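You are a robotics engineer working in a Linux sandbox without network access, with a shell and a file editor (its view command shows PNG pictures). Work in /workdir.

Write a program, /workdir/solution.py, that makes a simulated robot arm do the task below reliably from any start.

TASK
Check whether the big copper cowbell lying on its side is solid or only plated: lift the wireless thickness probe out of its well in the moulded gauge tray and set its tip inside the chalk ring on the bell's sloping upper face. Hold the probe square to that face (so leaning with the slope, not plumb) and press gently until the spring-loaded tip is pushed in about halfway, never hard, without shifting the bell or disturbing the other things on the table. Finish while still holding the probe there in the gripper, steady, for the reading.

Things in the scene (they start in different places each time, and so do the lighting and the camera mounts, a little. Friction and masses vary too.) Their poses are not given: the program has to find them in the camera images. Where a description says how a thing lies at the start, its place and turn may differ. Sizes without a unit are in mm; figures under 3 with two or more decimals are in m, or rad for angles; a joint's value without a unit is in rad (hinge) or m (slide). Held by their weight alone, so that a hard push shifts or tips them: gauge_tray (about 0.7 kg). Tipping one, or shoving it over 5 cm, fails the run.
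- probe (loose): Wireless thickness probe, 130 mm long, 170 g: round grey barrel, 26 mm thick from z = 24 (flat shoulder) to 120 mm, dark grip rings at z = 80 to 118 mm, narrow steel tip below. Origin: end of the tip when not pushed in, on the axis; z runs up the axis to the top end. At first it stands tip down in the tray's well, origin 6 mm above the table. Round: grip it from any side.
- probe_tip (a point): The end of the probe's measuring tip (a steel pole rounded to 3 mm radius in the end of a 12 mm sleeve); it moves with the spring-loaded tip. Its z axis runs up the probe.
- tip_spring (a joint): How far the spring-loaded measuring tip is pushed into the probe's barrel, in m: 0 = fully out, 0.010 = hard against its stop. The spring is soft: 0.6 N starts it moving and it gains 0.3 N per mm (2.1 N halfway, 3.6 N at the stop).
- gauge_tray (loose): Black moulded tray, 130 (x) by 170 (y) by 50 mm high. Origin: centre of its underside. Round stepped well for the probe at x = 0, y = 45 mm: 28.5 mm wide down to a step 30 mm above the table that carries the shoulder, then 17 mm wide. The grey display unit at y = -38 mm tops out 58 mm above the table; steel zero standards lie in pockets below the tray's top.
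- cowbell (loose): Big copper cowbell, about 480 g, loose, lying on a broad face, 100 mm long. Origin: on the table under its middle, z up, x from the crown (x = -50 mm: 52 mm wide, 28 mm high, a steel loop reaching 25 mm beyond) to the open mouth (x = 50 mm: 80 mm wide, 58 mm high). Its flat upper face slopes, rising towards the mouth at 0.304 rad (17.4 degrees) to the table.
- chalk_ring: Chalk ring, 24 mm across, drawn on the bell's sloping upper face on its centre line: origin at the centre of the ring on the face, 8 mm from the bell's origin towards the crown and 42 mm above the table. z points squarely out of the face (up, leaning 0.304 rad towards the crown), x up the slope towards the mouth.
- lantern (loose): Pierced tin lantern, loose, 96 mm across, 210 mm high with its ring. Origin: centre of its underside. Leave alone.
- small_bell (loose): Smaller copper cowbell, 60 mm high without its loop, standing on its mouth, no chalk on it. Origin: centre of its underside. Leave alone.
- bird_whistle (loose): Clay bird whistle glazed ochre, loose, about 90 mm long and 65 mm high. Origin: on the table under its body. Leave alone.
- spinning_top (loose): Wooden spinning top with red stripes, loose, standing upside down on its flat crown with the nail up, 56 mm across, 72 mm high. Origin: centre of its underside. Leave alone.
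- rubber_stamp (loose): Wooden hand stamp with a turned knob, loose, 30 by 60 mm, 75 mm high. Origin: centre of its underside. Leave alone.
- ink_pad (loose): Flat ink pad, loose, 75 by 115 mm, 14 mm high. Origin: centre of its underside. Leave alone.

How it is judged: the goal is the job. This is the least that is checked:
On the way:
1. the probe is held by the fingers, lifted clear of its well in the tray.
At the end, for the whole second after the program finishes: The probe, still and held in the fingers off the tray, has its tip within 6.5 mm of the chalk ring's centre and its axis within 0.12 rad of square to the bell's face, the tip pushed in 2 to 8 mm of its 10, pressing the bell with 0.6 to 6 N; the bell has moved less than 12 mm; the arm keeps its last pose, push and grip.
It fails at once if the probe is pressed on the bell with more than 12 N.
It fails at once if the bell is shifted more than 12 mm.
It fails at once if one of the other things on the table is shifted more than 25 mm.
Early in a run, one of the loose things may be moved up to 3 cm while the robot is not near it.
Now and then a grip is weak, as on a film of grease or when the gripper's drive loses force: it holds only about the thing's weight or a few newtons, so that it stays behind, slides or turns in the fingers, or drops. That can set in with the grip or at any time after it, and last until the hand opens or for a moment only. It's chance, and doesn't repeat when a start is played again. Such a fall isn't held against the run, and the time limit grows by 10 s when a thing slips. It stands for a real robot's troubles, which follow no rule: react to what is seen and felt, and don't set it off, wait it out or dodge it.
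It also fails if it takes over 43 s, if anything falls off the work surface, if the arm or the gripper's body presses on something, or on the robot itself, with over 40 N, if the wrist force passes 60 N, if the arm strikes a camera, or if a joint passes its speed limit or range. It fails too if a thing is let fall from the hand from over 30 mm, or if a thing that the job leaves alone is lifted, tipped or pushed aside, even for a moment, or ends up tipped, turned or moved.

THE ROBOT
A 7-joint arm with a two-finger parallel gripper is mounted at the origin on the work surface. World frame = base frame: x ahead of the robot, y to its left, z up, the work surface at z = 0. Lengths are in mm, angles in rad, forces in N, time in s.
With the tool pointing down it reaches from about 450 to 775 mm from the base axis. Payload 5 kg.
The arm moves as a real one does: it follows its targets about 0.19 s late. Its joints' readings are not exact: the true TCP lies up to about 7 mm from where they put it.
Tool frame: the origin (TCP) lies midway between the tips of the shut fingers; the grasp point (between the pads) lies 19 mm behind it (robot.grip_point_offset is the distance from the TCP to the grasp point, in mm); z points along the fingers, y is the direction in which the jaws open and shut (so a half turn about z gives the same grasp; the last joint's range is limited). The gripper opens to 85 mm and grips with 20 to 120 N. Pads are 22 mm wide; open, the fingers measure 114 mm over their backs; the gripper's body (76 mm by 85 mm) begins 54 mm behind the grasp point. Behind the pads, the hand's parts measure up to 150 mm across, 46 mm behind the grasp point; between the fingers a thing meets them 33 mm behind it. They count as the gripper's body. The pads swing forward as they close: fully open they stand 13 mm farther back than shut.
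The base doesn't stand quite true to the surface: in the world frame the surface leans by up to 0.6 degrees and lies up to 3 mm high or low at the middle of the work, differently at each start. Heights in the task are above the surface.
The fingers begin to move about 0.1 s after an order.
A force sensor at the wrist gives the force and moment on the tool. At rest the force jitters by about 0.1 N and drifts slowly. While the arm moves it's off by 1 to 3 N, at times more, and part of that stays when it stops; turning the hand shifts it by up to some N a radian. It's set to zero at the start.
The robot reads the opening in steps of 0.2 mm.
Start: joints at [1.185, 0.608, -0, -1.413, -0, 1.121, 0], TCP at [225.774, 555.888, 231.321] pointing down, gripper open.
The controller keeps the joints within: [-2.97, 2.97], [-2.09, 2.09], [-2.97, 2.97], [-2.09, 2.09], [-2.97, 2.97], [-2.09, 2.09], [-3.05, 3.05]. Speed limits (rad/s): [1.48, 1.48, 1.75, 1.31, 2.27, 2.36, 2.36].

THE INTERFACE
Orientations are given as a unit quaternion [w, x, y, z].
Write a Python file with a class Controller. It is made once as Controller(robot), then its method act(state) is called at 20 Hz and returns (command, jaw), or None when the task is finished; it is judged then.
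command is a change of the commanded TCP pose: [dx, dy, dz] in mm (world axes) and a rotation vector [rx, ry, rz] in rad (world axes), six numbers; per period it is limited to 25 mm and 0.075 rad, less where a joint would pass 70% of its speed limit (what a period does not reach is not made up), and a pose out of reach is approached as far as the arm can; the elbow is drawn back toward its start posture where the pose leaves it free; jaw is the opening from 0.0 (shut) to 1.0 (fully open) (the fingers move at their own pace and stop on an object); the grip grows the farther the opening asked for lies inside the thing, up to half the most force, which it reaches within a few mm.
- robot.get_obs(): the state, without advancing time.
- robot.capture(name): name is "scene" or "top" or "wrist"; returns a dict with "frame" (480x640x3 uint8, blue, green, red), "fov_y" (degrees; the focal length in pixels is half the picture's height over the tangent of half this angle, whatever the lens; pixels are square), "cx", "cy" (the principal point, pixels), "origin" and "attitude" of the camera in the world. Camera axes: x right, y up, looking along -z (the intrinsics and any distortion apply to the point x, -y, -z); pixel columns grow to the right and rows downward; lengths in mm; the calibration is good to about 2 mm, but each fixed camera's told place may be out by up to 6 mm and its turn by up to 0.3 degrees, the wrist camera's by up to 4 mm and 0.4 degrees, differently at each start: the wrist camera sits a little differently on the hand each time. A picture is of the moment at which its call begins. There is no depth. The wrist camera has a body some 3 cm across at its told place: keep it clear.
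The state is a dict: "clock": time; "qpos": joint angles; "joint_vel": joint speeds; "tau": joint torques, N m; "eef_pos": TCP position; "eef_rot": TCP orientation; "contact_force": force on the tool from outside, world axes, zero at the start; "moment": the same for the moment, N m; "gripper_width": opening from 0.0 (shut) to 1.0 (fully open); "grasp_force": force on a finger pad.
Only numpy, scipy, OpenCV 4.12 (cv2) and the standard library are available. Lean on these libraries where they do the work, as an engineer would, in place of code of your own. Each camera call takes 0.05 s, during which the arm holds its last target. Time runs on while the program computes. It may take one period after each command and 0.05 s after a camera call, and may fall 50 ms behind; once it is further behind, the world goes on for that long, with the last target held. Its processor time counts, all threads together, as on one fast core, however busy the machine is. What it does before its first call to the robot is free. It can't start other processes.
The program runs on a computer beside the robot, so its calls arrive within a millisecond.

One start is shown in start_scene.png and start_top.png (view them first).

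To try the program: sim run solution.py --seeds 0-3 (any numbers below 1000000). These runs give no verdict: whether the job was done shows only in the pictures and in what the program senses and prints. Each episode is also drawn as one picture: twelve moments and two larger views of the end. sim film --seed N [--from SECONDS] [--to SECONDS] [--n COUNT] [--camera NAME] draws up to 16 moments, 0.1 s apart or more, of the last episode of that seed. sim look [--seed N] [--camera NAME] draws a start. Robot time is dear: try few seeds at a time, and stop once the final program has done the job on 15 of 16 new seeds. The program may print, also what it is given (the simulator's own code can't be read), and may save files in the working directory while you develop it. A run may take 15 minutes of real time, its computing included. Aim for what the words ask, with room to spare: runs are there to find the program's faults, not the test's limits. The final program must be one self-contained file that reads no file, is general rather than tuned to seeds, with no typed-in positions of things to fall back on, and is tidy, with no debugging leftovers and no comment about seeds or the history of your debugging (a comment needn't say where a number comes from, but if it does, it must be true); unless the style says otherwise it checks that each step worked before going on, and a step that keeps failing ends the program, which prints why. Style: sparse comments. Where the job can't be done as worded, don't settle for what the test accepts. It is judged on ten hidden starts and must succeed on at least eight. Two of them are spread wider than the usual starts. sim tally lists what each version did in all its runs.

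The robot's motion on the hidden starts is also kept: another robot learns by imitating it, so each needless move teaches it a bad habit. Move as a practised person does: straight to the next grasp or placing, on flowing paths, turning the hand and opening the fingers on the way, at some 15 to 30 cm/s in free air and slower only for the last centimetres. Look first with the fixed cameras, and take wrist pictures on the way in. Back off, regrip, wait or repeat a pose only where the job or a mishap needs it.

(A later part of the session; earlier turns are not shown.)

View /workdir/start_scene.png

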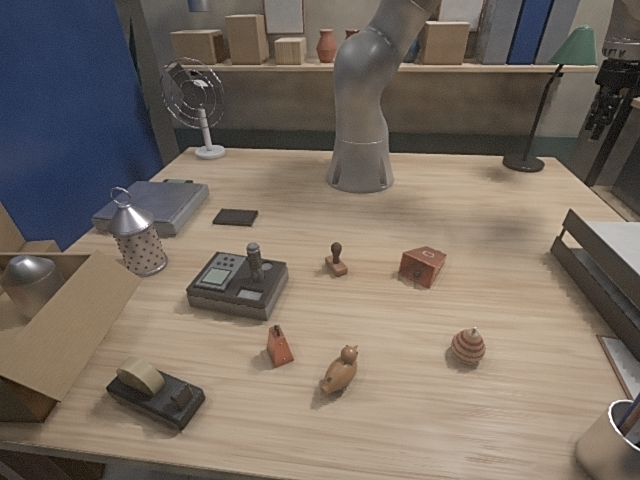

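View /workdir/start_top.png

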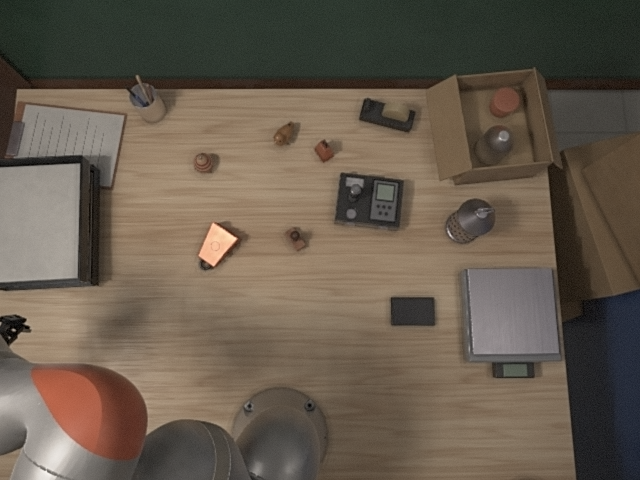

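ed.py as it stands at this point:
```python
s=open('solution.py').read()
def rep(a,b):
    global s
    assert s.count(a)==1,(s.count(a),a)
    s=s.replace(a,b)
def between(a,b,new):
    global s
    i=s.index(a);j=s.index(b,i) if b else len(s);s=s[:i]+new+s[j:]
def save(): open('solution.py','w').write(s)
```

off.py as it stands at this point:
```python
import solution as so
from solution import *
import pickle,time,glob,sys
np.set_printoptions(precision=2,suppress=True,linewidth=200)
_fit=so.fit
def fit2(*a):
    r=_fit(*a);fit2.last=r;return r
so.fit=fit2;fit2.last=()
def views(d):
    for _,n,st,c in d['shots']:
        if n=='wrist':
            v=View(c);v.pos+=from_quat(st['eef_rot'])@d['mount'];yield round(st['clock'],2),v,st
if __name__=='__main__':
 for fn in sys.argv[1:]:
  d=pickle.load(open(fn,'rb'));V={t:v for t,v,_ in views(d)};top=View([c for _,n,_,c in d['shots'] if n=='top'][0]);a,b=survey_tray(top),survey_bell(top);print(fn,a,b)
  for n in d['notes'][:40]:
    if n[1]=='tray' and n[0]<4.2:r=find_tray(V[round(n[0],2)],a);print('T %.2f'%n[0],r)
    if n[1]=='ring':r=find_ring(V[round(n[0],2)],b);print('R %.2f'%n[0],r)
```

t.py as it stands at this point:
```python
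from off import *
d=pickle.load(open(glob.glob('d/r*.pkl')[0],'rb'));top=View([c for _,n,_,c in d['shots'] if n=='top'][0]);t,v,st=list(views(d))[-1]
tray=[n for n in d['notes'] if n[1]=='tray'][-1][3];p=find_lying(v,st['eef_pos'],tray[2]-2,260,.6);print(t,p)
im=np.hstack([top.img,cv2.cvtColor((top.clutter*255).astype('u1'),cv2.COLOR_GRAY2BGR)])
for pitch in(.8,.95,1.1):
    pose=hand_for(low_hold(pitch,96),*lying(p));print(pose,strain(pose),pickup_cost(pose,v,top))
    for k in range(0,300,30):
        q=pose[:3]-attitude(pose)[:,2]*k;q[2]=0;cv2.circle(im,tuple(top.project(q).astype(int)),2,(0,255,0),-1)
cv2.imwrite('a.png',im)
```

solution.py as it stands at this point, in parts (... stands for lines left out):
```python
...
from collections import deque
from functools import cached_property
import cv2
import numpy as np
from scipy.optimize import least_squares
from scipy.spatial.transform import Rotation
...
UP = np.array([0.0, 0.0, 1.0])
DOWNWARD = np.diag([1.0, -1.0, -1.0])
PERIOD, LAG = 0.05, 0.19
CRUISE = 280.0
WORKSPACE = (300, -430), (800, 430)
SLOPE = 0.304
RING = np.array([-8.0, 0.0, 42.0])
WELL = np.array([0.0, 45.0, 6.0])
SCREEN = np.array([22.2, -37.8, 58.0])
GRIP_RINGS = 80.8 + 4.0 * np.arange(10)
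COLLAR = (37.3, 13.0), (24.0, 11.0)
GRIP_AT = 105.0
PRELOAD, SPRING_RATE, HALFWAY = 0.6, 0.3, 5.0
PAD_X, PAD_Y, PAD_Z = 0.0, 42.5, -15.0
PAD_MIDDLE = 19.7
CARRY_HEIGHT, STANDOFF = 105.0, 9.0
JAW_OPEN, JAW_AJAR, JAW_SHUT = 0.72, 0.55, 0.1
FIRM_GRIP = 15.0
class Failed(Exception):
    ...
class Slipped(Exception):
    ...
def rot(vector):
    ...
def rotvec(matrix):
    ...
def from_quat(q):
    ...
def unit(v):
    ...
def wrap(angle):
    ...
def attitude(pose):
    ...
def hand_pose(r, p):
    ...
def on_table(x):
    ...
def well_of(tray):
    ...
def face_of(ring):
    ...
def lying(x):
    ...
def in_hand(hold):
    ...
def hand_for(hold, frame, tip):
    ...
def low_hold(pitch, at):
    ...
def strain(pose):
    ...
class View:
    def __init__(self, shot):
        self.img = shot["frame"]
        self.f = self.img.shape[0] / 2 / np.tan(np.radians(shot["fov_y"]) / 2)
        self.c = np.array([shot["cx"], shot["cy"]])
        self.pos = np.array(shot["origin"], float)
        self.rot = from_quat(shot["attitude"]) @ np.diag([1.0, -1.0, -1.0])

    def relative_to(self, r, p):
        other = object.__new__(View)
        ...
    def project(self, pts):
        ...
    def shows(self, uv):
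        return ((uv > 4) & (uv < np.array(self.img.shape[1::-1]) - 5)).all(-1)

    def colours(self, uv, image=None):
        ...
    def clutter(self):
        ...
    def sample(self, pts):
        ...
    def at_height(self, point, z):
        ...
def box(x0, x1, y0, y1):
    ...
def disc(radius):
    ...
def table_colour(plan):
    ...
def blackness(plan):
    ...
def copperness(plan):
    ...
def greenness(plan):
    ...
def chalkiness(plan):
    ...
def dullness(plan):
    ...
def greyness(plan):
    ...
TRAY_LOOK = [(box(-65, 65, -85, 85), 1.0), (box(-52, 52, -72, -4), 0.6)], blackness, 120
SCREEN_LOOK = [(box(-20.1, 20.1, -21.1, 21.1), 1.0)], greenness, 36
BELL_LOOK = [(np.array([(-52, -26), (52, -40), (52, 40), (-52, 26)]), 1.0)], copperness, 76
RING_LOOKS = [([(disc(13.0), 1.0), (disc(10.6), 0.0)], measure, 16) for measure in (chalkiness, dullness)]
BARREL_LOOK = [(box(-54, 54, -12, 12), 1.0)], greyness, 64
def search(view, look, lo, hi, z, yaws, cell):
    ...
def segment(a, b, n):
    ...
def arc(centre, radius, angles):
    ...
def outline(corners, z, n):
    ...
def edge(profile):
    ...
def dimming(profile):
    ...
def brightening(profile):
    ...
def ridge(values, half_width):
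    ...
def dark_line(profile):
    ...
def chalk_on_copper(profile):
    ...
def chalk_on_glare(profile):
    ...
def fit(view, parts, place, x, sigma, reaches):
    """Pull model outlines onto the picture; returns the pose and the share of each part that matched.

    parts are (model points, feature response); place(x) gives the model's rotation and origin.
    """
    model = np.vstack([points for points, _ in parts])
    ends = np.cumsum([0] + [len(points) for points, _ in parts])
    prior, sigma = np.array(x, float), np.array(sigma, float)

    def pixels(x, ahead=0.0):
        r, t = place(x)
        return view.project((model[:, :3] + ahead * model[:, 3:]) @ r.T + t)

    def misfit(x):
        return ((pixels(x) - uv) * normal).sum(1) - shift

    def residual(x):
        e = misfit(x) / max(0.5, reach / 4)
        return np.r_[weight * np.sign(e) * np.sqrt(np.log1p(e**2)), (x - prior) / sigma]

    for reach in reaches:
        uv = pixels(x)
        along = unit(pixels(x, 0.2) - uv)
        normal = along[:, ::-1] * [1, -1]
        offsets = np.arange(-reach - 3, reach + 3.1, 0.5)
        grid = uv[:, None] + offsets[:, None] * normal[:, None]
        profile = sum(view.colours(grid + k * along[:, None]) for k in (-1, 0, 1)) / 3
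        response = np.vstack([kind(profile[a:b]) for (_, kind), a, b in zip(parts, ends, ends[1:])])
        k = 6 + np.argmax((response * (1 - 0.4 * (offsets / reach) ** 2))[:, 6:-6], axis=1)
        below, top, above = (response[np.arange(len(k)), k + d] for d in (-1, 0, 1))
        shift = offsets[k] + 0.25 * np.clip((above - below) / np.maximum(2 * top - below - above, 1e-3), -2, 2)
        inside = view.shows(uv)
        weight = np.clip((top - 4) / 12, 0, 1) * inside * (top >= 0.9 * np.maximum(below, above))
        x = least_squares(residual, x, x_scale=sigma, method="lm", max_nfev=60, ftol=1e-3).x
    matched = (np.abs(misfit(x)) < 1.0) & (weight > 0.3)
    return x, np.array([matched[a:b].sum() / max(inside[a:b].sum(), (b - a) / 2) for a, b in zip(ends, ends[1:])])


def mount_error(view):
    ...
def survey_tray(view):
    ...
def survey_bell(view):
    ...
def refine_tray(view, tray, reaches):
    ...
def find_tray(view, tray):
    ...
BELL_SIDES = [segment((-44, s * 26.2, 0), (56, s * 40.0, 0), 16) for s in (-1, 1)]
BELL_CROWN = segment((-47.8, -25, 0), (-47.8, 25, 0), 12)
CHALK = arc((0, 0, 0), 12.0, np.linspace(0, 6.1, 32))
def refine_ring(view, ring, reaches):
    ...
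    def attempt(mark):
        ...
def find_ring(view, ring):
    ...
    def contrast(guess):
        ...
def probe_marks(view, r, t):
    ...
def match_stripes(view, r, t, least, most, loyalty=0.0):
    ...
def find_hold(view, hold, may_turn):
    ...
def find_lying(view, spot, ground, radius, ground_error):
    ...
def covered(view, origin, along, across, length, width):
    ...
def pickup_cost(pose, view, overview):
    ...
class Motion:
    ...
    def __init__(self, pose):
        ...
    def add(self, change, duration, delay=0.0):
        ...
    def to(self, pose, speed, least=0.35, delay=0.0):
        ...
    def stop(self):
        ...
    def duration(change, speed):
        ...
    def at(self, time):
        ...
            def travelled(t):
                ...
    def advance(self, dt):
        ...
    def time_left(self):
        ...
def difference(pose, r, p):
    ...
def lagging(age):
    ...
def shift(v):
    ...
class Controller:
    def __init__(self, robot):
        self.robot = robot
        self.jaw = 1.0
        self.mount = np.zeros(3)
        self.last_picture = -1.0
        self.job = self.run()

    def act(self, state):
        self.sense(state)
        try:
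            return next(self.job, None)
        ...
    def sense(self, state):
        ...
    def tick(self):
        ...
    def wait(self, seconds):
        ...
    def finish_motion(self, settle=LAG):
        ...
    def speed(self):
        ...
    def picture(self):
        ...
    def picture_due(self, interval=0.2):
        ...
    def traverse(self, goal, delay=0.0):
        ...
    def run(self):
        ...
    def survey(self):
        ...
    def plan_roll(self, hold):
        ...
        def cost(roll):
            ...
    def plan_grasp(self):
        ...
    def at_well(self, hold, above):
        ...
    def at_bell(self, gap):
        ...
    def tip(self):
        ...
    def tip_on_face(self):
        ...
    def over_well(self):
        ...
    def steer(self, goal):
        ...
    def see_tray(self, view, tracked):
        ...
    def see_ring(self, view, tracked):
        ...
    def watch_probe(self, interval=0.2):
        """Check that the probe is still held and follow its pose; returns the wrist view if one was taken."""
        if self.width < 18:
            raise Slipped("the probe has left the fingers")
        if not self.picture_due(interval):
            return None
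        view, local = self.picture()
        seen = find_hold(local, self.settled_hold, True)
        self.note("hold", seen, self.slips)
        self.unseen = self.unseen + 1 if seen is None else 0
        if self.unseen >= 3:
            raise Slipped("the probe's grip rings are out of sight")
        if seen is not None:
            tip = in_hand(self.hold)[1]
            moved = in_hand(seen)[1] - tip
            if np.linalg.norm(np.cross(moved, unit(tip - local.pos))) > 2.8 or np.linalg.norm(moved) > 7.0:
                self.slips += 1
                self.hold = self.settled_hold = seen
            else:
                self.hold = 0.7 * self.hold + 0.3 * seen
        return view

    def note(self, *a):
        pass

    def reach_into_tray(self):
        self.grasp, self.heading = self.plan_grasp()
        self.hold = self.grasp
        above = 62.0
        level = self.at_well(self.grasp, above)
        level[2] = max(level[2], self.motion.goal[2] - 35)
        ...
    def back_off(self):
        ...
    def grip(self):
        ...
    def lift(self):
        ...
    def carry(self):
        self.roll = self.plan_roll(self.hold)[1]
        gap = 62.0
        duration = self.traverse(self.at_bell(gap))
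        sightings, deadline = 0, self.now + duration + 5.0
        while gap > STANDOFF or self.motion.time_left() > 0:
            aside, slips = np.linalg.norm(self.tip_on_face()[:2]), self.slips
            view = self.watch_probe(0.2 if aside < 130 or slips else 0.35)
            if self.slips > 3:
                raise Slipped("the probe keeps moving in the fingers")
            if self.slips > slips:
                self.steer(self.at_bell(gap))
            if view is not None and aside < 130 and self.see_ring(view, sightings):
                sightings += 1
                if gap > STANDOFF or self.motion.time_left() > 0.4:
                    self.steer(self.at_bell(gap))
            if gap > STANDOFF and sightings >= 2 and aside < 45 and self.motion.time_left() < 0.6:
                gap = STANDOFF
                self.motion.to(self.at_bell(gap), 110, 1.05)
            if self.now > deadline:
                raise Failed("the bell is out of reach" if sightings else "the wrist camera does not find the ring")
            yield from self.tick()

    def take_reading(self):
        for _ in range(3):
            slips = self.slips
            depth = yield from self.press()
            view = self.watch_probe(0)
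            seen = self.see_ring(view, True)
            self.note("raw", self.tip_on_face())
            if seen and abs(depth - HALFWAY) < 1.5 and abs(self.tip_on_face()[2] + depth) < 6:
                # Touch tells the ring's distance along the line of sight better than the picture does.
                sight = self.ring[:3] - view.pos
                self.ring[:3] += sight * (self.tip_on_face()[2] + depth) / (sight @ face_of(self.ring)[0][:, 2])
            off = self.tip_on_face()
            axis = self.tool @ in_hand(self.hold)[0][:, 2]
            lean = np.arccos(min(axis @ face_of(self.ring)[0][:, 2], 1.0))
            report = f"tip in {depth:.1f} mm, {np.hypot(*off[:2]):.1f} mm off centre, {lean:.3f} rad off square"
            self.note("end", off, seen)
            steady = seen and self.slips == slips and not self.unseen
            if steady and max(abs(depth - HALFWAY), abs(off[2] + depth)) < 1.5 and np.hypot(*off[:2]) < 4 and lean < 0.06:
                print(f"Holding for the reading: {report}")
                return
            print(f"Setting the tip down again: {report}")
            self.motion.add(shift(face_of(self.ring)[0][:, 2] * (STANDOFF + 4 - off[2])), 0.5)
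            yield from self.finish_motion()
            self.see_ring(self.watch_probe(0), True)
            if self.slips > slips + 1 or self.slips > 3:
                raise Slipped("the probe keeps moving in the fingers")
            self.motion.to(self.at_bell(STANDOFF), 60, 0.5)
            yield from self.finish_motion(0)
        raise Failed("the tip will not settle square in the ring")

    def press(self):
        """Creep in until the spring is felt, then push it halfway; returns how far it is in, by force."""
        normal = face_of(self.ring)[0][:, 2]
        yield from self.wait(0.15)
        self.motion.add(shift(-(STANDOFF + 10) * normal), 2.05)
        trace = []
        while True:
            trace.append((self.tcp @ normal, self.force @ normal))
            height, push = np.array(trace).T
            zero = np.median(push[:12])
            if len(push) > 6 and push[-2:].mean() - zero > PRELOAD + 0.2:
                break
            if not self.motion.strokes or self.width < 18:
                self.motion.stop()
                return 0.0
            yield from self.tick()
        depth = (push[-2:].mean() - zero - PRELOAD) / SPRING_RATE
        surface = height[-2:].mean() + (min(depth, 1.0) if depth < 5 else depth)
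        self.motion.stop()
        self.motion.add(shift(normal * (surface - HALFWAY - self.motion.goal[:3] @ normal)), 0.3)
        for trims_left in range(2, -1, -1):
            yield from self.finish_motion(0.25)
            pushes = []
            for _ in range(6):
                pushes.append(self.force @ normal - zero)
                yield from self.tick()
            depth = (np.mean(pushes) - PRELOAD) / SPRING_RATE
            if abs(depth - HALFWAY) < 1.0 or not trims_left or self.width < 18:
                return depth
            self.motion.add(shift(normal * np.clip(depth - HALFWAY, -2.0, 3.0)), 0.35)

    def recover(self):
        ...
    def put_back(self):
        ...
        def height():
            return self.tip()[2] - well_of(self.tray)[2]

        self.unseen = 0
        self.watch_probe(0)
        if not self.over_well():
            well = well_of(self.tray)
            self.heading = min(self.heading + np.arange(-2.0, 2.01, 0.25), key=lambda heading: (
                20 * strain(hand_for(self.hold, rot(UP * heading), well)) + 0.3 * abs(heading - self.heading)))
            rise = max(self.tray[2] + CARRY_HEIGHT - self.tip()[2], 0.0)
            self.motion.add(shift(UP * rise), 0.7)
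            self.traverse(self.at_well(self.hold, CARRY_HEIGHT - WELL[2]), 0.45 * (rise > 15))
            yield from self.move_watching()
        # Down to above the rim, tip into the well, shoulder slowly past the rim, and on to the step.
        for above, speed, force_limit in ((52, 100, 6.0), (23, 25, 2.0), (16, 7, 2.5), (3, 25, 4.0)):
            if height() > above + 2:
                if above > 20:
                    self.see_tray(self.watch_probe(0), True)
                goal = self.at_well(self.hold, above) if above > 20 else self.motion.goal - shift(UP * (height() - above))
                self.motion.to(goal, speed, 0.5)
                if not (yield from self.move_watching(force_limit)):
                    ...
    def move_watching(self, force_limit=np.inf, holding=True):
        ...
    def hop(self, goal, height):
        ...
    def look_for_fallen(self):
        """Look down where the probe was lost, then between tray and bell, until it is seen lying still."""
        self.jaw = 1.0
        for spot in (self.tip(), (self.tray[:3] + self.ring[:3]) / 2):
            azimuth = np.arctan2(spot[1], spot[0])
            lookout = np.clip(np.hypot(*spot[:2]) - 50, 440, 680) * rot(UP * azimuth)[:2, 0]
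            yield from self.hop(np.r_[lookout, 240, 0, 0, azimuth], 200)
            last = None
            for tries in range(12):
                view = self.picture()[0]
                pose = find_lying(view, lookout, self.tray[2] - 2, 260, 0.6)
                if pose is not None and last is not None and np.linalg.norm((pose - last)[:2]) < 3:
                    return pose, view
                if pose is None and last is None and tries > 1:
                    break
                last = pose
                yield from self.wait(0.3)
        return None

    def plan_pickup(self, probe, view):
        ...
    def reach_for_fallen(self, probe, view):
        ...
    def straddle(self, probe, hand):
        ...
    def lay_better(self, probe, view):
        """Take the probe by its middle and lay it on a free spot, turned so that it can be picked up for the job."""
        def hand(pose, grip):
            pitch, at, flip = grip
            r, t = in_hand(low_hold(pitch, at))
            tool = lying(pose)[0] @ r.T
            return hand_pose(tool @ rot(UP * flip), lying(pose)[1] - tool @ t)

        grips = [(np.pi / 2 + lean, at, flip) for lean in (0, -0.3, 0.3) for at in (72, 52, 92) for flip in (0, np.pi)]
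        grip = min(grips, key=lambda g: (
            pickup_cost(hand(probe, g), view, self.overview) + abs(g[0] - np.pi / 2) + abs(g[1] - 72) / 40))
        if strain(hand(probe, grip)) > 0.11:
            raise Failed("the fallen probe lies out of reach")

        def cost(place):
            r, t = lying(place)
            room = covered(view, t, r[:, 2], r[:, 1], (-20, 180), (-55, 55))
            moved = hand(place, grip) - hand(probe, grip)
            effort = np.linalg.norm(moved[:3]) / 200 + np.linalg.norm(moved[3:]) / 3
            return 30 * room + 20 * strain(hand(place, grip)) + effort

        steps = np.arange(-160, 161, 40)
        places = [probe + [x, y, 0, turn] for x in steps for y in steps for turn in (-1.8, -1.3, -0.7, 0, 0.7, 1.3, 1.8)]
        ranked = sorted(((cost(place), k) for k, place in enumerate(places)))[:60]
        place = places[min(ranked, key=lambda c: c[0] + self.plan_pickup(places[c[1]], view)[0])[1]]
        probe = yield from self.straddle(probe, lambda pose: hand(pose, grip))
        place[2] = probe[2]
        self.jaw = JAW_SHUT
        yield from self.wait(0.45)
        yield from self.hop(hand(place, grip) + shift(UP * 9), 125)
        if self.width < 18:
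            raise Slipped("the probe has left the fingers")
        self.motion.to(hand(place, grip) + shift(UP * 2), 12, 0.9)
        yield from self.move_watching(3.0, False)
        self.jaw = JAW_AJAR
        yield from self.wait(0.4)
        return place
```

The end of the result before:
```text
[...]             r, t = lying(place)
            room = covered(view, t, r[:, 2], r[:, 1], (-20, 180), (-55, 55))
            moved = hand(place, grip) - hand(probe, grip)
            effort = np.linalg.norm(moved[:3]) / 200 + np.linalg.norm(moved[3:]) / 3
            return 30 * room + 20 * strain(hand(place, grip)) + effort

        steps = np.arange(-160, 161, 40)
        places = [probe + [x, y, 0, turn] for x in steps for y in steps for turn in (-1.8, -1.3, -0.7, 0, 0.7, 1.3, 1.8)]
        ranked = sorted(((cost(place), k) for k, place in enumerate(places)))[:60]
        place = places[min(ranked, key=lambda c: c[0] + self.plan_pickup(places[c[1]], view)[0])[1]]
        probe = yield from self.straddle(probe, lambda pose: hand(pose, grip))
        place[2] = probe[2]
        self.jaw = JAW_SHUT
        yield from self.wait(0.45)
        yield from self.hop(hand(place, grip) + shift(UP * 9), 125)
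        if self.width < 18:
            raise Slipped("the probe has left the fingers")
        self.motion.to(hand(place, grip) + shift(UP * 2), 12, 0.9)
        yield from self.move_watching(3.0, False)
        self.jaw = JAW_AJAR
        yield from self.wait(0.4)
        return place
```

```bash
cd /workdir; python3 - <<'E'
from ed import *
import re
rep('''@ np.diag([1.0, -1.0, -1.0])

''','''@ np.diag([1.0, -1.0, -1.0])
        self.hidden = []

''')
rep('''        return ((uv > 4) & (uv < np.array(self.img.shape[1::-1]) - 5)).all(-1)
''','''        shown = ((uv > 4) & (uv < np.array(self.img.shape[1::-1]) - 5)).all(-1)
        for centre, radius in self.hidden:
            shown &= np.linalg.norm(uv - centre, axis=-1) > radius
        return shown

    def hide_behind(self, balls):
        self.hidden = [(self.project(p), self.f * radius / np.linalg.norm(p - self.pos)) for p, radius in balls]
''')
rep("(b - a) / 2) for a, b","0.4 * (b - a)) for a, b")
rep('''                self.hold = 0.7 * self.hold + 0.3 * seen
''','''                self.hold = 0.7 * self.hold + 0.3 * seen
        axis = self.tool @ in_hand(self.hold)[0][:, 2]
        view.hide_behind([(self.tip() + z * axis, 7 if z < 24 else 14) for z in (8, 18, 30, 42, 54, 66, 78)])
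''')
rep("    def note(self, *a):\n        pass\n\n","")
s2=__import__('ed').s
__import__('ed').s=re.sub(r" *self\.note\(.*\n","",s2)
rep("            view = self.watch_probe(0.2 if aside < 130 or slips else 0.35)","            view = self.watch_probe(0.2 if aside < 130 or slips or self.squeeze < FIRM_GRIP else np.inf)")
between("    def take_reading(self)","    def press(self)",'''    def take_reading(self):
        for tries_left in (2, 1, 0):
            depth = yield from self.press()
            slips = self.slips
            view = self.watch_probe(0)
            if self.slips > slips or self.unseen:
                yield from self.wait(0.4)
                slips = self.slips
                view = self.watch_probe(0)
            steady = self.see_ring(view, True) and self.slips == slips and not self.unseen
            normal = face_of(self.ring)[0][:, 2]
            mismatch = self.tip_on_face()[2] + depth
            halfway = abs(depth - HALFWAY) < 1.5 and abs(mismatch) < 6
            if halfway:
                # Touch tells the ring's distance along the line of sight better than the picture does.
                sight = self.ring[:3] - view.pos
                self.ring[:3] += sight * mismatch / (sight @ normal)
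            off = np.hypot(*self.tip_on_face()[:2])
            lean = np.arccos(min(self.tool @ in_hand(self.hold)[0][:, 2] @ normal, 1.0))
            report = f"tip in {depth:.1f} mm, {off:.1f} mm off centre, {lean:.3f} rad off square"
            if steady and halfway and off < 4 and lean < 0.06:
                print(f"Holding for the reading at {self.now:.1f} s: {report}")
                return
            if not tries_left:
                raise Failed(f"the tip will not settle square in the ring: {report}")
            print(f"Setting the tip down again: {report}")
            self.motion.add(shift(normal * (STANDOFF + 2 - self.tip_on_face()[2])), 0.5)
            yield from self.finish_motion()
            self.see_ring(self.watch_probe(0), True)
            if self.slips > 3:
                raise Slipped("the probe keeps moving in the fingers")
            self.motion.to(self.at_bell(STANDOFF), 60, 0.5)
            yield from self.finish_motion(0)

''')
rep('''        self.jaw = 1.0
        for spot in''','''        if self.tcp[2] < 80:
            self.motion.add(shift(UP * 100), 0.9)
            yield from self.wait(0.8)
        self.jaw = 1.0
        for spot in''')
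rep('''        self.last_picture = -1.0
        self.job''','''        self.last_picture = -1.0
        self.tray = self.ring = self.overview = None
        self.grasp = self.hold = self.settled_hold = None
        self.heading = self.roll = 0.0
        self.slips = self.unseen = 0
        self.bell_costs = {}
        self.job''')
rep('''                goal = self.at_well(self.hold, above) if above > 20 else self.motion.goal - shift(UP * (height() - above))
                self.motion.to(goal, speed, 0.5)
''','''                    self.motion.to(self.at_well(self.hold, above), speed, 0.5)
                else:
                    self.motion.to(self.motion.goal - shift(UP * (height() - above)), speed, 0.5)
''')
rep('''        steps = np.arange(-160, 161, 40)
        places = [probe + [x, y, 0, turn] for x in steps for y in steps for turn in (-1.8, -1.3, -0.7, 0, 0.7, 1.3, 1.8)]''','''        steps, turns = np.arange(-160, 161, 40), (-1.8, -1.3, -0.7, 0, 0.7, 1.3, 1.8)
        places = [probe + [x, y, 0, turn] for x in steps for y in steps for turn in turns]''')
save()
E
awk 'length>120{print FILENAME":"FNR": "length}' solution.py; sed -n '1,/^# -* motion/p' solution.py
cat > t.py <<'E'
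from off import *
for fn in sorted(glob.glob('d/r*.pkl')+glob.glob('d/old/r*.pkl')):
  d=pickle.load(open(fn,'rb'));E=[n for n in d['notes'] if n[1]=='end']
  if not E:continue
  ring=[n for n in d['notes'] if n[1]=='ring'][-2][3];h=[n for n in d['notes'] if n[1]=='hold'][-1][2];t,v,st=list(views(d))[-1]
  T=from_quat(st['eef_rot']);r,p=in_hand(h);tip=st['eef_pos']+T@p;v.hide_behind([(tip+z*T@r[:,2],7 if z<24 else 14) for z in(8,18,30,42,54,66,78)])
  print(fn,[fit(v,[(CHALK,k)]+[(s,edge) for s in BELL_SIDES],face_of,ring,[8,8,5,.1],(5,3,2))[1] for k in(chalk_on_copper,chalk_on_glare)],refine_ring(v,ring,(5,3,2))-ring)
c=Controller(None);g=np.random.default_rng(0);bad=0
for i in range(400):
  c.tray=np.array([g.uniform(370,690),g.uniform(-350,350),0,g.uniform(-1,1)]);c.ring=np.array([g.uniform(430,650),g.choice([-1,1])*g.uniform(100,320),42,g.uniform(-1.1,1.1)])
  c.hold,c.heading=c.plan_grasp();c.roll=c.plan_roll(c.hold)[1];s=max(strain(c.at_well(c.hold,0)),strain(c.at_well(c.hold,100)),strain(c.at_bell(-5)),strain(c.at_bell(60)))
  if s>.1:bad+=1;print('strain %.2f'%s,c.tray,c.ring,c.hold[3])
print(bad)
E
python3 t.py
```

```text
solution.py:366: 125
"""Take the thickness probe from its tray and hold it, half pressed, square on the cowbell's chalk ring."""
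from collections import deque
from functools import cached_property

import cv2
import numpy as np
from scipy.optimize import least_squares
from scipy.spatial.transform import Rotation

cv2.setNumThreads(1)

UP = np.array([0.0, 0.0, 1.0])
DOWNWARD = np.diag([1.0, -1.0, -1.0])
PERIOD, LAG = 0.05, 0.19
CRUISE = 280.0
WORKSPACE = (300, -430), (800, 430)

SLOPE = 0.304
RING = np.array([-8.0, 0.0, 42.0])
WELL = np.array([0.0, 45.0, 6.0])
SCREEN = np.array([22.2, -37.8, 58.0])
GRIP_RINGS = 80.8 + 4.0 * np.arange(10)
COLLAR = (37.3, 13.0), (24.0, 11.0)
GRIP_AT = 105.0
PRELOAD, SPRING_RATE, HALFWAY = 0.6, 0.3, 5.0
PAD_X, PAD_Y, PAD_Z = 0.0, 42.5, -15.0
PAD_MIDDLE = 19.7
CARRY_HEIGHT, STANDOFF = 105.0, 9.0
JAW_OPEN, JAW_AJAR, JAW_SHUT = 0.72, 0.55, 0.1
FIRM_GRIP = 15.0


class Failed(Exception):
    """The job cannot go on."""


class Slipped(Exception):
    """The probe is no longer held well enough."""


# ---------------------------------------------------------------- geometry

def rot(vector):
    return cv2.Rodrigues(np.asarray(vector, float))[0]


def rotvec(matrix):
    return Rotation.from_matrix(matrix).as_rotvec()


def from_quat(q):
    return Rotation.from_quat(np.roll(q, -1)).as_matrix()


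def unit(v):
    return v / np.maximum(np.linalg.norm(v, axis=-1, keepdims=True), 1e-9)


def wrap(angle):
    return (angle + np.pi) % (2 * np.pi) - np.pi


def attitude(pose):
    """A hand pose is (x, y, z, tilt about x, tilt about y, yaw); without tilt it points down."""
    return rot([pose[3], pose[4], 0]) @ rot(UP * pose[5]) @ DOWNWARD


def hand_pose(r, p):
    axis = np.cross(UP, -r[:, 2])
    tilt = unit(axis) * np.arctan2(np.linalg.norm(axis), -r[2, 2])
    level = rot(-tilt) @ r
    azimuth = np.arctan2(p[1], p[0])
    return np.r_[p, tilt[:2], azimuth + wrap(np.arctan2(level[1, 0], level[0, 0]) - azimuth)]


def on_table(x):
    return rot(UP * x[3]), x[:3]


def well_of(tray):
    return tray[:3] + rot(UP * tray[3]) @ WELL


def face_of(ring):
    return rot(UP * ring[3]) @ rot([0, -SLOPE, 0]), ring[:3]


def lying(x):
    """Frame of a probe lying level; x is the middle of its barrel and the heading from tip to top."""
    r = rot(UP * x[3]) @ np.array([[0.0, 0.0, 1.0], [0.0, -1.0, 0.0], [1.0, 0.0, 0.0]])
    return r, x[:3] - 76.0 * r[:, 2]


def in_hand(hold):
    """Probe frame in the tool frame; hold is (x, y, z of its point GRIP_AT, pitch, roll)."""
    r = rot([hold[4], 0, 0]) @ rot([0, hold[3], 0]) @ DOWNWARD
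    return r, hold[:3] - GRIP_AT * r[:, 2]


def hand_for(hold, frame, tip):
    """Hand pose that gives the held probe this orientation and tip position."""
    r, t = in_hand(hold)
    tool = frame @ r.T
    return hand_pose(tool, tip - tool @ t)


def low_hold(pitch, at):
    """Hold on a lying probe, at this height on its barrel, that keeps the fingertips just off the table."""
    crossing = UP * (11 * abs(np.cos(pitch)) - 10.5) / np.sin(pitch)
    return np.r_[crossing + (at - GRIP_AT) * np.array([np.sin(pitch), 0, np.cos(pitch)]), pitch, 0]


def strain(pose):
    """How far a pose takes elbow and wrist beyond their comfortable range, in rad."""
    r = attitude(pose)
    wrist = pose[:3] - 299.4 * r[:, 2] - 360.0 * UP
    bend = (wrist @ wrist - 420.0**2 - 400.0**2) / (2 * 420.0 * 400.0)
    elbow = np.arccos(np.clip(bend, -1, 1))
    forearm = np.arctan2(np.hypot(*wrist[:2]), wrist[2]) + np.arctan2(420 * np.sin(elbow), 400 + 420 * np.cos(elbow))
    w = (rot(UP * np.arctan2(wrist[1], wrist[0])) @ rot([0, forearm, 0])).T @ r
    pitch, spin = np.arccos(np.clip(w[2, 2], -1, 1)), np.arctan2(-w[2, 1], w[2, 0])
    excess = [elbow - 1.98, 3 * (bend - 0.85), pitch - 1.93, 0.35 - pitch, abs(spin) - 2.75]
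    return np.maximum(excess, 0).sum()


# ---------------------------------------------------------------- vision

class View:
    def __init__(self, shot):
        self.img = shot["frame"]
        self.f = self.img.shape[0] / 2 / np.tan(np.radians(shot["fov_y"]) / 2)
        self.c = np.array([shot["cx"], shot["cy"]])
        self.pos = np.array(shot["origin"], float)
        self.rot = from_quat(shot["attitude"]) @ np.diag([1.0, -1.0, -1.0])
        self.hidden = []

    def relative_to(self, r, p):
        other = object.__new__(View)
        other.__dict__.update(self.__dict__, pos=(self.pos - p) @ r, rot=r.T @ self.rot)
        return other

    def project(self, pts):
        p = (pts - self.pos) @ self.rot
        return p[..., :2] / np.maximum(p[..., 2:], 1.0) * self.f + self.c

    def shows(self, uv):
        shown = ((uv > 4) & (uv < np.array(self.img.shape[1::-1]) - 5)).all(-1)
        for centre, radius in self.hidden:
            shown &= np.linalg.norm(uv - centre, axis=-1) > radius
        return shown

    def hide_behind(self, balls):
        self.hidden = [(self.project(p), self.f * radius / np.linalg.norm(p - self.pos)) for p, radius in balls]

    def colours(self, uv, image=None):
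        image = self.img if image is None else image
        return np.float32(cv2.remap(image, np.float32(uv), None, cv2.INTER_LINEAR, borderMode=cv2.BORDER_REPLICATE))

    @cached_property
    def clutter(self):
        """Mask of everything that is not bare table."""
        image = np.float32(cv2.blur(self.img, (5, 5)))
        p = np.log((image + 8) / (table_colour(image[130:300, 120:520]) + 8))
        odd = (np.abs(p[..., 2] - p[..., 0]) > 0.22) | (np.abs(p[..., 2] - p[..., 1]) > 0.12) | (p[..., 1] < -0.55)
        return np.float32(odd)

    def sample(self, pts):
        return self.colours(self.project(pts))

    def at_height(self, point, z):
        return self.pos + (point - self.pos) * (z - self.pos[2]) / (point[2] - self.pos[2])


def box(x0, x1, y0, y1):
    return np.array([(x0, y0), (x1, y0), (x1, y1), (x0, y1)], float)


def disc(radius):
    a = np.linspace(0, 2 * np.pi, 32, endpoint=False)
    return radius * np.c_[np.cos(a), np.sin(a)]


def table_colour(plan):
    return np.median(plan[::2, ::2].reshape(-1, 3), axis=0)


def blackness(plan):
    p, table = plan + 8, table_colour(plan) + 8
    warmth = np.log(p[..., 2] / p[..., 0]) / np.log(table[2] / table[0])
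    return np.clip(1 - warmth, 0, 0.7) + 2 * np.clip(0.8 - p[..., 1] / table[1], 0, 0.6)


def copperness(plan):
    p, table = plan + 8, table_colour(plan) + 8
    red = np.log(p[..., 2] / p[..., 1] * table[1] / table[2]) / 0.2
    glare = (p[..., 2] / table[2] - 1.15) / 0.25
    return np.clip(np.maximum(red, glare), 0, 1)


def greenness(plan):
    return np.clip((plan[..., 1] - np.maximum(plan[..., 0], plan[..., 2])) / (0.05 * plan[..., 1] + 2), 0, 1)


def chalkiness(plan):
    return (plan[..., 0] - 0.7 * plan[..., 2]) / 60


def dullness(plan):
    return -plan[..., 1:].mean(-1) / 60


def greyness(plan):
    p, table = plan + 8, table_colour(plan) + 8
    warmth = np.log(p[..., 2] / p[..., 0]) / np.log(table[2] / table[0])
    return np.clip(1.3 * (0.85 - warmth), 0, 1) * np.clip((p[..., 1] / table[1] - 0.2) / 0.15, 0, 1)


# A look is (convex patches with their values, colour measure, half size of the template).
TRAY_LOOK = [(box(-65, 65, -85, 85), 1.0), (box(-52, 52, -72, -4), 0.6)], blackness, 120
SCREEN_LOOK = [(box(-20.1, 20.1, -21.1, 21.1), 1.0)], greenness, 36
BELL_LOOK = [(np.array([(-52, -26), (52, -40), (52, 40), (-52, 26)]), 1.0)], copperness, 76
RING_LOOKS = [([(disc(13.0), 1.0), (disc(10.6), 0.0)], measure, 16) for measure in (chalkiness, dullness)]
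BARREL_LOOK = [(box(-54, 54, -12, 12), 1.0)], greyness, 64


def search(view, look, lo, hi, z, yaws, cell):
    """Match a look over a level plane; returns the correlation and (x, y, z, yaw)."""
    patches, measure, half = look
    lo, hi = np.array(lo, float) - half, np.array(hi, float) + half
    x, y = np.meshgrid(np.arange(lo[0], hi[0], cell), np.arange(lo[1], hi[1], cell))
    image = measure(view.sample(np.dstack([x, y, np.full_like(x, z)]))).astype(np.float32)
    n = int(half / cell)
    size = (2 * n + 1,) * 2
    variance = (cv2.blur(image**2, size) - cv2.blur(image, size) ** 2)[n:-n, n:-n]
    norm = np.sqrt(variance + 0.005) * size[0] ** 2
    best = -1.0, None
    for yaw in yaws:
        t = np.zeros(size, np.float32)
        for patch, value in patches:
            corners = patch @ rot(UP * yaw)[:2, :2].T / cell + n
            cv2.fillConvexPoly(t, np.round(corners * 16).astype(np.int32), value, cv2.LINE_8, 4)
        _, score, _, at = cv2.minMaxLoc(cv2.matchTemplate(image, (t - t.mean()) / t.std(), cv2.TM_CCORR) / norm)
        if score > best[0]:
            best = score, np.r_[lo + (np.array(at) + n) * cell, z, yaw]
    return best


def segment(a, b, n):
    """Model points along an edge, each row a position and a tangent."""
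    a, b = np.array(a, float), np.array(b, float)
    return np.hstack([a + np.linspace(0.1, 0.9, n)[:, None] * (b - a), np.tile(unit(b - a), (n, 1))])


def arc(centre, radius, angles):
    c, s, zero = np.cos(angles), np.sin(angles), np.zeros_like(angles)
    return np.hstack([centre + radius * np.c_[c, s, zero], np.c_[-s, c, zero]])


def outline(corners, z, n):
    return [segment((*a, z), (*b, z), n) for a, b in zip(corners, np.roll(corners, -1, 0))]


def edge(profile):
    return np.linalg.norm(np.roll(profile, -2, 1) - np.roll(profile, 2, 1), axis=2)


def dimming(profile):
    """A step down in brightness towards the outside of an anticlockwise outline seen from above."""
    grey = profile.mean(2) * 1.7
    return np.roll(grey, -2, 1) - np.roll(grey, 2, 1)


def brightening(profile):
    return -dimming(profile)


def ridge(values, half_width):
    return values - (np.roll(values, -half_width, 1) + np.roll(values, half_width, 1)) / 2


def dark_line(profile):
    return -ridge(profile.sum(2), 5)


def chalk_on_copper(profile):
    return ridge(cv2.blur(120 * chalkiness(profile), (3, 1)), 6)


def chalk_on_glare(profile):
    return ridge(cv2.blur(160 * dullness(profile), (3, 1)), 6)


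def fit(view, parts, place, x, sigma, reaches):
    """Pull model outlines onto the picture; returns the pose and the share of each part that matched.

    parts are (model points, feature response); place(x) gives the model's rotation and origin.
    """
    model = np.vstack([points for points, _ in parts])
    ends = np.cumsum([0] + [len(points) for points, _ in parts])
    prior, sigma = np.array(x, float), np.array(sigma, float)

    def pixels(x, ahead=0.0):
        r, t = place(x)
        return view.project((model[:, :3] + ahead * model[:, 3:]) @ r.T + t)

    def misfit(x):
        return ((pixels(x) - uv) * normal).sum(1) - shift

    def residual(x):
        e = misfit(x) / max(0.5, reach / 4)
        return np.r_[weight * np.sign(e) * np.sqrt(np.log1p(e**2)), (x - prior) / sigma]

    for reach in reaches:
        uv = pixels(x)
        along = unit(pixels(x, 0.2) - uv)
        normal = along[:, ::-1] * [1, -1]
        offsets = np.arange(-reach - 3, reach + 3.1, 0.5)
        grid = uv[:, None] + offsets[:, None] * normal[:, None]
        profile = sum(view.colours(grid + k * along[:, None]) for k in (-1, 0, 1)) / 3
        response = np.vstack([kind(profile[a:b]) for (_, kind), a, b in zip(parts, ends, ends[1:])])
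        k = 6 + np.argmax((response * (1 - 0.4 * (offsets / reach) ** 2))[:, 6:-6], axis=1)
        below, top, above = (response[np.arange(len(k)), k + d] for d in (-1, 0, 1))
        shift = offsets[k] + 0.25 * np.clip((above - below) / np.maximum(2 * top - below - above, 1e-3), -2, 2)
        inside = view.shows(uv)
        weight = np.clip((top - 4) / 12, 0, 1) * inside * (top >= 0.9 * np.maximum(below, above))
        x = least_squares(residual, x, x_scale=sigma, method="lm", max_nfev=60, ftol=1e-3).x
    matched = (np.abs(misfit(x)) < 1.0) & (weight > 0.3)
    return x, np.array([matched[a:b].sum() / max(inside[a:b].sum(), 0.4 * (b - a)) for a, b in zip(ends, ends[1:])])


def mount_error(view):
    """Offset of the wrist camera from its told place, from the fully open pads (view in the tool frame)."""
    parts = []
    for y in (-PAD_Y, PAD_Y):
        parts.append((segment((PAD_X + 11, y, PAD_Z), (PAD_X - 11, y, PAD_Z), 12), edge))
        parts.append((segment((PAD_X - 11, y, PAD_Z), (PAD_X - 11, y, PAD_Z - 24), 12), edge))
    shift, matched = fit(view, parts, lambda x: (np.eye(3), x), np.zeros(3), [3, 3, 3], (14, 8, 4, 2))
    return -shift if matched.min() > 0.5 else np.zeros(3)


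def survey_tray(view):
    score, tray = search(view, TRAY_LOOK, *WORKSPACE, 48.0, np.radians(np.arange(-180, 180, 5)), 4.0)
    if score < 0.55:
        return None
    tray[2] = 0.0
    patch = SCREEN + np.c_[box(-10, 10, -10, 10), np.zeros(4)][None]
    either = [tray, np.r_[tray[:3], wrap(tray[3] + np.pi)]]
    return max(either, key=lambda t: greenness(view.sample(patch @ rot(UP * t[3]).T + t[:3])).mean())


def survey_bell(view):
    score, bell = search(view, BELL_LOOK, *WORKSPACE, 43.0, np.radians(np.arange(-180, 180, 6)), 3.0)
    if score < 0.6:
        return None
    return np.r_[rot(UP * bell[3]) @ RING + [*bell[:2], 0], bell[3]]


def refine_tray(view, tray, reaches):
    eye = view.relative_to(*on_table(tray)).pos
    rims = outline(box(-64.2, 64.2, -84.1, 84.1), 50, 12)
    against_table = [eye[1] > -85, eye[0] < 65, eye[1] < 85, eye[0] > -65]
    keys = [(-35.7, -7.5), (-35.7, 7.5), (-17.7, -15), (-17.7, 0), (-17.7, 15)]
    parts = [np.vstack(outline(SCREEN[:2] + SCREEN_LOOK[0][0][0], SCREEN[2], 9)),
             np.vstack([arc((x, y - 38.1, 57), 4.9, np.linspace(0, 5.5, 8)) for x, y in keys]),
             np.vstack([rim for rim, seen in zip(rims, against_table) if seen])]
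    tray, matched = fit(view, list(zip(parts, (dimming, brightening, brightening))), on_table, tray, [8, 8, 6, 0.1], reaches)
    return tray if matched[0] > 0.5 and matched[1:].sum() > 0.8 else None


def find_tray(view, tray):
    r, t = on_table(tray)
    screen = r @ SCREEN + t
    yaws = tray[3] + np.radians(np.arange(-40, 41, 4))
    score, screen = search(view, SCREEN_LOOK, screen[:2] - 70, screen[:2] + 70, screen[2], yaws, 1.5)
    if score < 0.6:
        return None
    return refine_tray(view, np.r_[screen[:3] - rot(UP * screen[3]) @ SCREEN, screen[3]], (7, 4, 2, 2))


BELL_SIDES = [segment((-44, s * 26.2, 0), (56, s * 40.0, 0), 16) for s in (-1, 1)]
BELL_CROWN = segment((-47.8, -25, 0), (-47.8, 25, 0), 12)
CHALK = arc((0, 0, 0), 12.0, np.linspace(0, 6.1, 32))


def refine_ring(view, ring, reaches):
    """Ring centre and the bell's heading, from the chalk or, where that is washed out, from the crown's edge."""
    def attempt(mark):
        return fit(view, [mark] + [(side, edge) for side in BELL_SIDES], face_of, ring, [8, 8, 5, 0.1], reaches)

    found, matched = max((attempt((CHALK, kind)) for kind in (chalk_on_copper, chalk_on_glare)),
                         key=lambda f: 3 * f[1][0] + f[1][1:].sum())
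    if matched[0] > 0.45 and matched[1:].min() > 0.3 and matched.sum() > 1.8:
        return found
    found, matched = attempt((BELL_CROWN, edge))
    return found if matched.min() > 0.7 else None


def find_ring(view, ring):
    r, t = face_of(ring)
    face = view.relative_to(r, t)
    score, spot = max((search(face, look, (-50, -50), (50, 50), 0.0, [0.0], 0.7) for look in RING_LOOKS),
                      key=lambda f: f[0])
    if score < 0.3:
        yaws = ring[3] + np.radians(np.arange(-30, 31, 5))
        bell = search(view, BELL_LOOK, t[:2] - 50, t[:2] + 50, t[2], yaws, 2.0)[1]
        return refine_ring(view, np.r_[bell[:3] + rot(UP * bell[3])[:, 0] * RING[0], bell[3]], (9, 6, 3, 2))
    centre = view.at_height(r @ spot[:3] + t, t[2])
    sides = np.vstack(BELL_SIDES)[:, :3]
    straddle = np.stack([sides * [1, 0.9, 1], sides * [1, 1.1, 1]])

    def contrast(guess):
        inner, outer = view.sample(straddle @ face_of(guess)[0].T + centre)
        return np.sqrt(np.linalg.norm(inner - outer, axis=1)).sum()

    guesses = [np.r_[centre, ring[3] + turn] for turn in np.arange(-0.6, 0.61, 0.04)]
    return refine_ring(view, max(guesses, key=contrast), (6, 4, 2, 2))


def probe_marks(view, r, t):
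    """The camera's side of the grip rings and of the two edges of the steel collar."""
    eye = (view.pos - t) @ r
    facing = np.arctan2(eye[1], eye[0])
    rings = np.vstack([arc(UP * z, 13.2, facing + np.linspace(-0.9, 0.9, 7)) for z in GRIP_RINGS])
    collar = np.vstack([arc(UP * z, radius, facing + np.linspace(-1, 1, 16)) for z, radius in COLLAR])
    return facing, [(rings, dark_line), (collar, edge)]


def match_stripes(view, r, t, least, most, loyalty=0.0):
    """Correlation with the grip rings' pattern, and how far towards the tip it lies from this probe pose."""
    step = 0.4
    z = np.arange(66, 121, step)
    pattern = -np.cos(np.pi / 2 * (z - GRIP_RINGS[0])) * (np.abs(z - GRIP_RINGS.mean()) < 20)
    slides = np.arange(least, most, step)
    heights = z[0] - slides[-1] + step * np.arange(len(z) + len(slides) - 1)
    eye = (view.pos - t) @ r
    a, h = np.meshgrid(np.arctan2(eye[1], eye[0]) + np.linspace(-0.6, 0.6, 13), heights)
    strip = np.log(view.sample(np.dstack([13.2 * np.cos(a), 13.2 * np.sin(a), h]) @ r.T + t).mean((1, 2)) + 5)[:, None]
    strip = np.tanh((strip - cv2.blur(strip, (1, 11))) / 0.1)
    score = cv2.matchTemplate(np.float32(strip), np.float32(pattern[:, None]), cv2.TM_CCOEFF_NORMED)[::-1, 0]
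    score = score + loyalty * (np.abs(slides) < 1.5)
    return score.max(), slides[np.argmax(score)]


def find_hold(view, hold, may_turn):
    """Pose of the probe in the fingers (view in the tool frame).

    A probe just taken has a known lean but may sit off centre; one being carried may have turned about the pads.
    """
    across, _, axis = in_hand(hold)[0].T
    if may_turn:
        pivot = hold[:3] - axis * ((hold[:3] + PAD_MIDDLE * UP) @ axis)
        starts = [np.r_[pivot + rot([0, turn, 0]) @ (hold[:3] - pivot), hold[3] + turn, hold[4]]
                  for turn in np.arange(-0.48, 0.49, 0.04)]
    else:
        starts = [np.r_[hold[:3] + offset * across, hold[3:]] for offset in range(-6, 7)]
    found = []
    for start in starts:
        r, t = in_hand(start)
        score, slide = match_stripes(view, r, t, -14, 36, 0.03)
        change = 0.1 * abs(start[3] - hold[3]) + 0.003 * np.linalg.norm(start[:3] - hold[:3])
        found.append((score - change, np.r_[start[:3] - slide * r[:, 2], start[3:]]))
    score, guess = max(found, key=lambda f: f[0])
    sigma = [0.4, 0.3, 0.5, 0.02, 0.005] if may_turn else [1.0, 1.0, 1.0, 0.006, 0.005]
    rings, collar = probe_marks(view, *in_hand(guess))[1]
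    hold, matched = fit(view, [rings, collar] if may_turn else [rings], in_hand, guess, sigma, (3, 2))
    return hold if score > 0.55 and matched[0] > 0.5 else None


def find_lying(view, spot, ground, radius, ground_error):
    """Pose of the probe lying on the table within this distance of a spot."""
    yaws = np.radians(np.arange(0, 180, 5))
    score, bar = search(view, BARREL_LOOK, spot[:2] - radius, spot[:2] + radius, ground + 13, yaws, 2.5)
    if score < 0.45:
        return None
    found = []
    for yaw in (bar[3], bar[3] + np.pi):
        r, t = lying(np.r_[bar[:3], yaw])
        score, slide = match_stripes(view, r, t, -12, 12)
        guess = np.r_[bar[:3] - slide * r[:, 2], yaw]
        facing, parts = probe_marks(view, *lying(guess))
        for thick, start, end in ((13, 26, 124), (6, 4, 20)):
            sides = [thick * np.array([np.cos(a), np.sin(a)]) for a in (facing - 1.53, facing + 1.53)]
            parts.append((np.vstack([segment((*p, start), (*p, end), 10) for p in sides]), edge))
        pose, matched = fit(view, parts, lying, guess, [3, 3, ground_error, 0.1], (3, 2, 2))
        found.append((2 * score + matched.sum(), pose))
    score, pose = max(found, key=lambda f: f[0])
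    return pose if score > 2.6 else None


def covered(view, origin, along, across, length, width):
    """Share of a patch of table that is not seen to be bare."""
    u, v = np.meshgrid(np.linspace(*length, 21), np.linspace(*width, 12))
    uv = view.project(origin + u[..., None] * along + v[..., None] * across)
    return np.mean(~view.shows(uv) | (view.colours(uv, view.clutter) > 0.5))


def pickup_cost(pose, view, overview):
    """Strain, things beside the fingers in the wrist view, and things under the leaning hand in the overview."""
    _, jaws, pointing = attitude(pose).T
    level = np.cross(UP, jaws)
    beside = sum(covered(view, pose[:3], level, side * jaws, (-25, 25), (21, 46)) for side in (-1, 1))
    lean = -pointing @ level
    under = covered(overview, pose[:3], lean * level, jaws, (90, 300), (-90, 90)) if abs(lean) > 0.4 else 0.0
    return 20 * max(strain(pose), strain(pose + shift(UP * 100))) + 10 * beside + 50 * under


# ---------------------------------------------------------------- motion
d/old/r1907_954_206.pkl [array([1.  , 1.  , 0.94]), array([0.47, 1.  , 1.  ])] [ 0.1   0.26 -0.08  0.  ]
d/old/r2019_781_315.pkl [array([1., 1., 1.]), array([0.5 , 0.81, 1.  ])] [ 0.04  0.45  0.37 -0.  ]
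d/old/r2053_816_106.pkl [array([1.  , 1.  , 0.81]), array([0.55, 1.  , 0.69])] [-0.15 -0.14  0.66 -0.  ]
d/old/r2093_943_307.pkl [array([1.  , 0.81, 0.94]), array([0.5 , 0.94, 1.  ])] [0.89 0.16 2.26 0.02]
d/old/r2099_852_100.pkl [array([1., 1., 1.]), array([0.44, 0.94, 1.  ])] [-0.02 -0.31 -0.46  0.  ]
d/old/r2107_749_114.pkl [array([1.  , 0.75, 1.  ]), array([0.61, 0.94, 1.  ])] [ 0.11 -0.02 -0.29 -0.  ]
d/old/r2108_613_319.pkl [array([1., 1., 1.]), array([0.48, 0.94, 0.94])] [-0.01  0.14 -0.47  0.  ]
d/old/r2122_739_117.pkl [array([0.88, 0.94, 1.  ]), array([0.88, 0.94, 1.  ])] [-1.42  1.95 -4.26  0.  ]
d/old/r2135_915_104.pkl [array([1.  , 0.75, 0.56]), array([0.5 , 0.69, 0.75])] [-0.01  0.2   0.61  0.01]
d/old/r2204_703_320.pkl [array([0.96, 0.88, 1.  ]), array([0.46, 0.75, 1.  ])] [-0.03 -0.02  0.8  -0.  ]
d/old/r2244_490_366.pkl [array([1.  , 0.56, 1.  ]), array([0.69, 0.56, 1.  ])] [-0.12 -0.16 -0.24  0.  ]
d/old/r2251_698_100.pkl [array([1., 1., 1.]), array([0.5, 1. , 1. ])] [ 0.15 -0.07  0.26 -0.  ]
d/old/r2260_895_106.pkl [array([1.  , 0.94, 1.  ]), array([0.5, 1. , 1. ])] [-0.24  0.18  0.57  0.  ]
d/old/r2354_740_97.pkl [array([1.  , 0.81, 1.  ]), array([0.48, 0.81, 1.  ])] [-0.16 -0.06  0.    0.  ]
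d/old/r2373_650_198.pkl [array([1., 1., 1.]), array([0.5, 1. , 1. ])] [-0.04  0.4   0.21 -0.  ]
d/old/r2430_814_330.pkl [array([1., 1., 1.]), array([0.5 , 0.94, 1.  ])] [ 0.05  0.22 -0.27 -0.  ]
d/old/r2476_913_103.pkl [array([0.95, 1.  , 0.94]), array([0.95, 1.  , 0.94])] [-0.11 -0.14 -0.39 -0.  ]
d/r2106_830_95.pkl [array([1., 1., 1.]), array([0.5, 1. , 1. ])] [-0.03  0.12 -0.    0.  ]
d/r2137_665_217.pkl [array([1., 1., 1.]), array([0.53, 1.  , 1.  ])] [ 0.03 -0.14 -0.05  0.  ]
d/r2182_638_222.pkl [array([1., 1., 1.]), array([0.47, 1.  , 1.  ])] [ 0.12 -0.02 -0.12 -0.  ]
d/r2448_521_97.pkl [array([1.  , 0.88, 1.  ]), array([0.52, 0.88, 1.  ])] [-0.   -0.12 -0.23 -0.  ]
0
```

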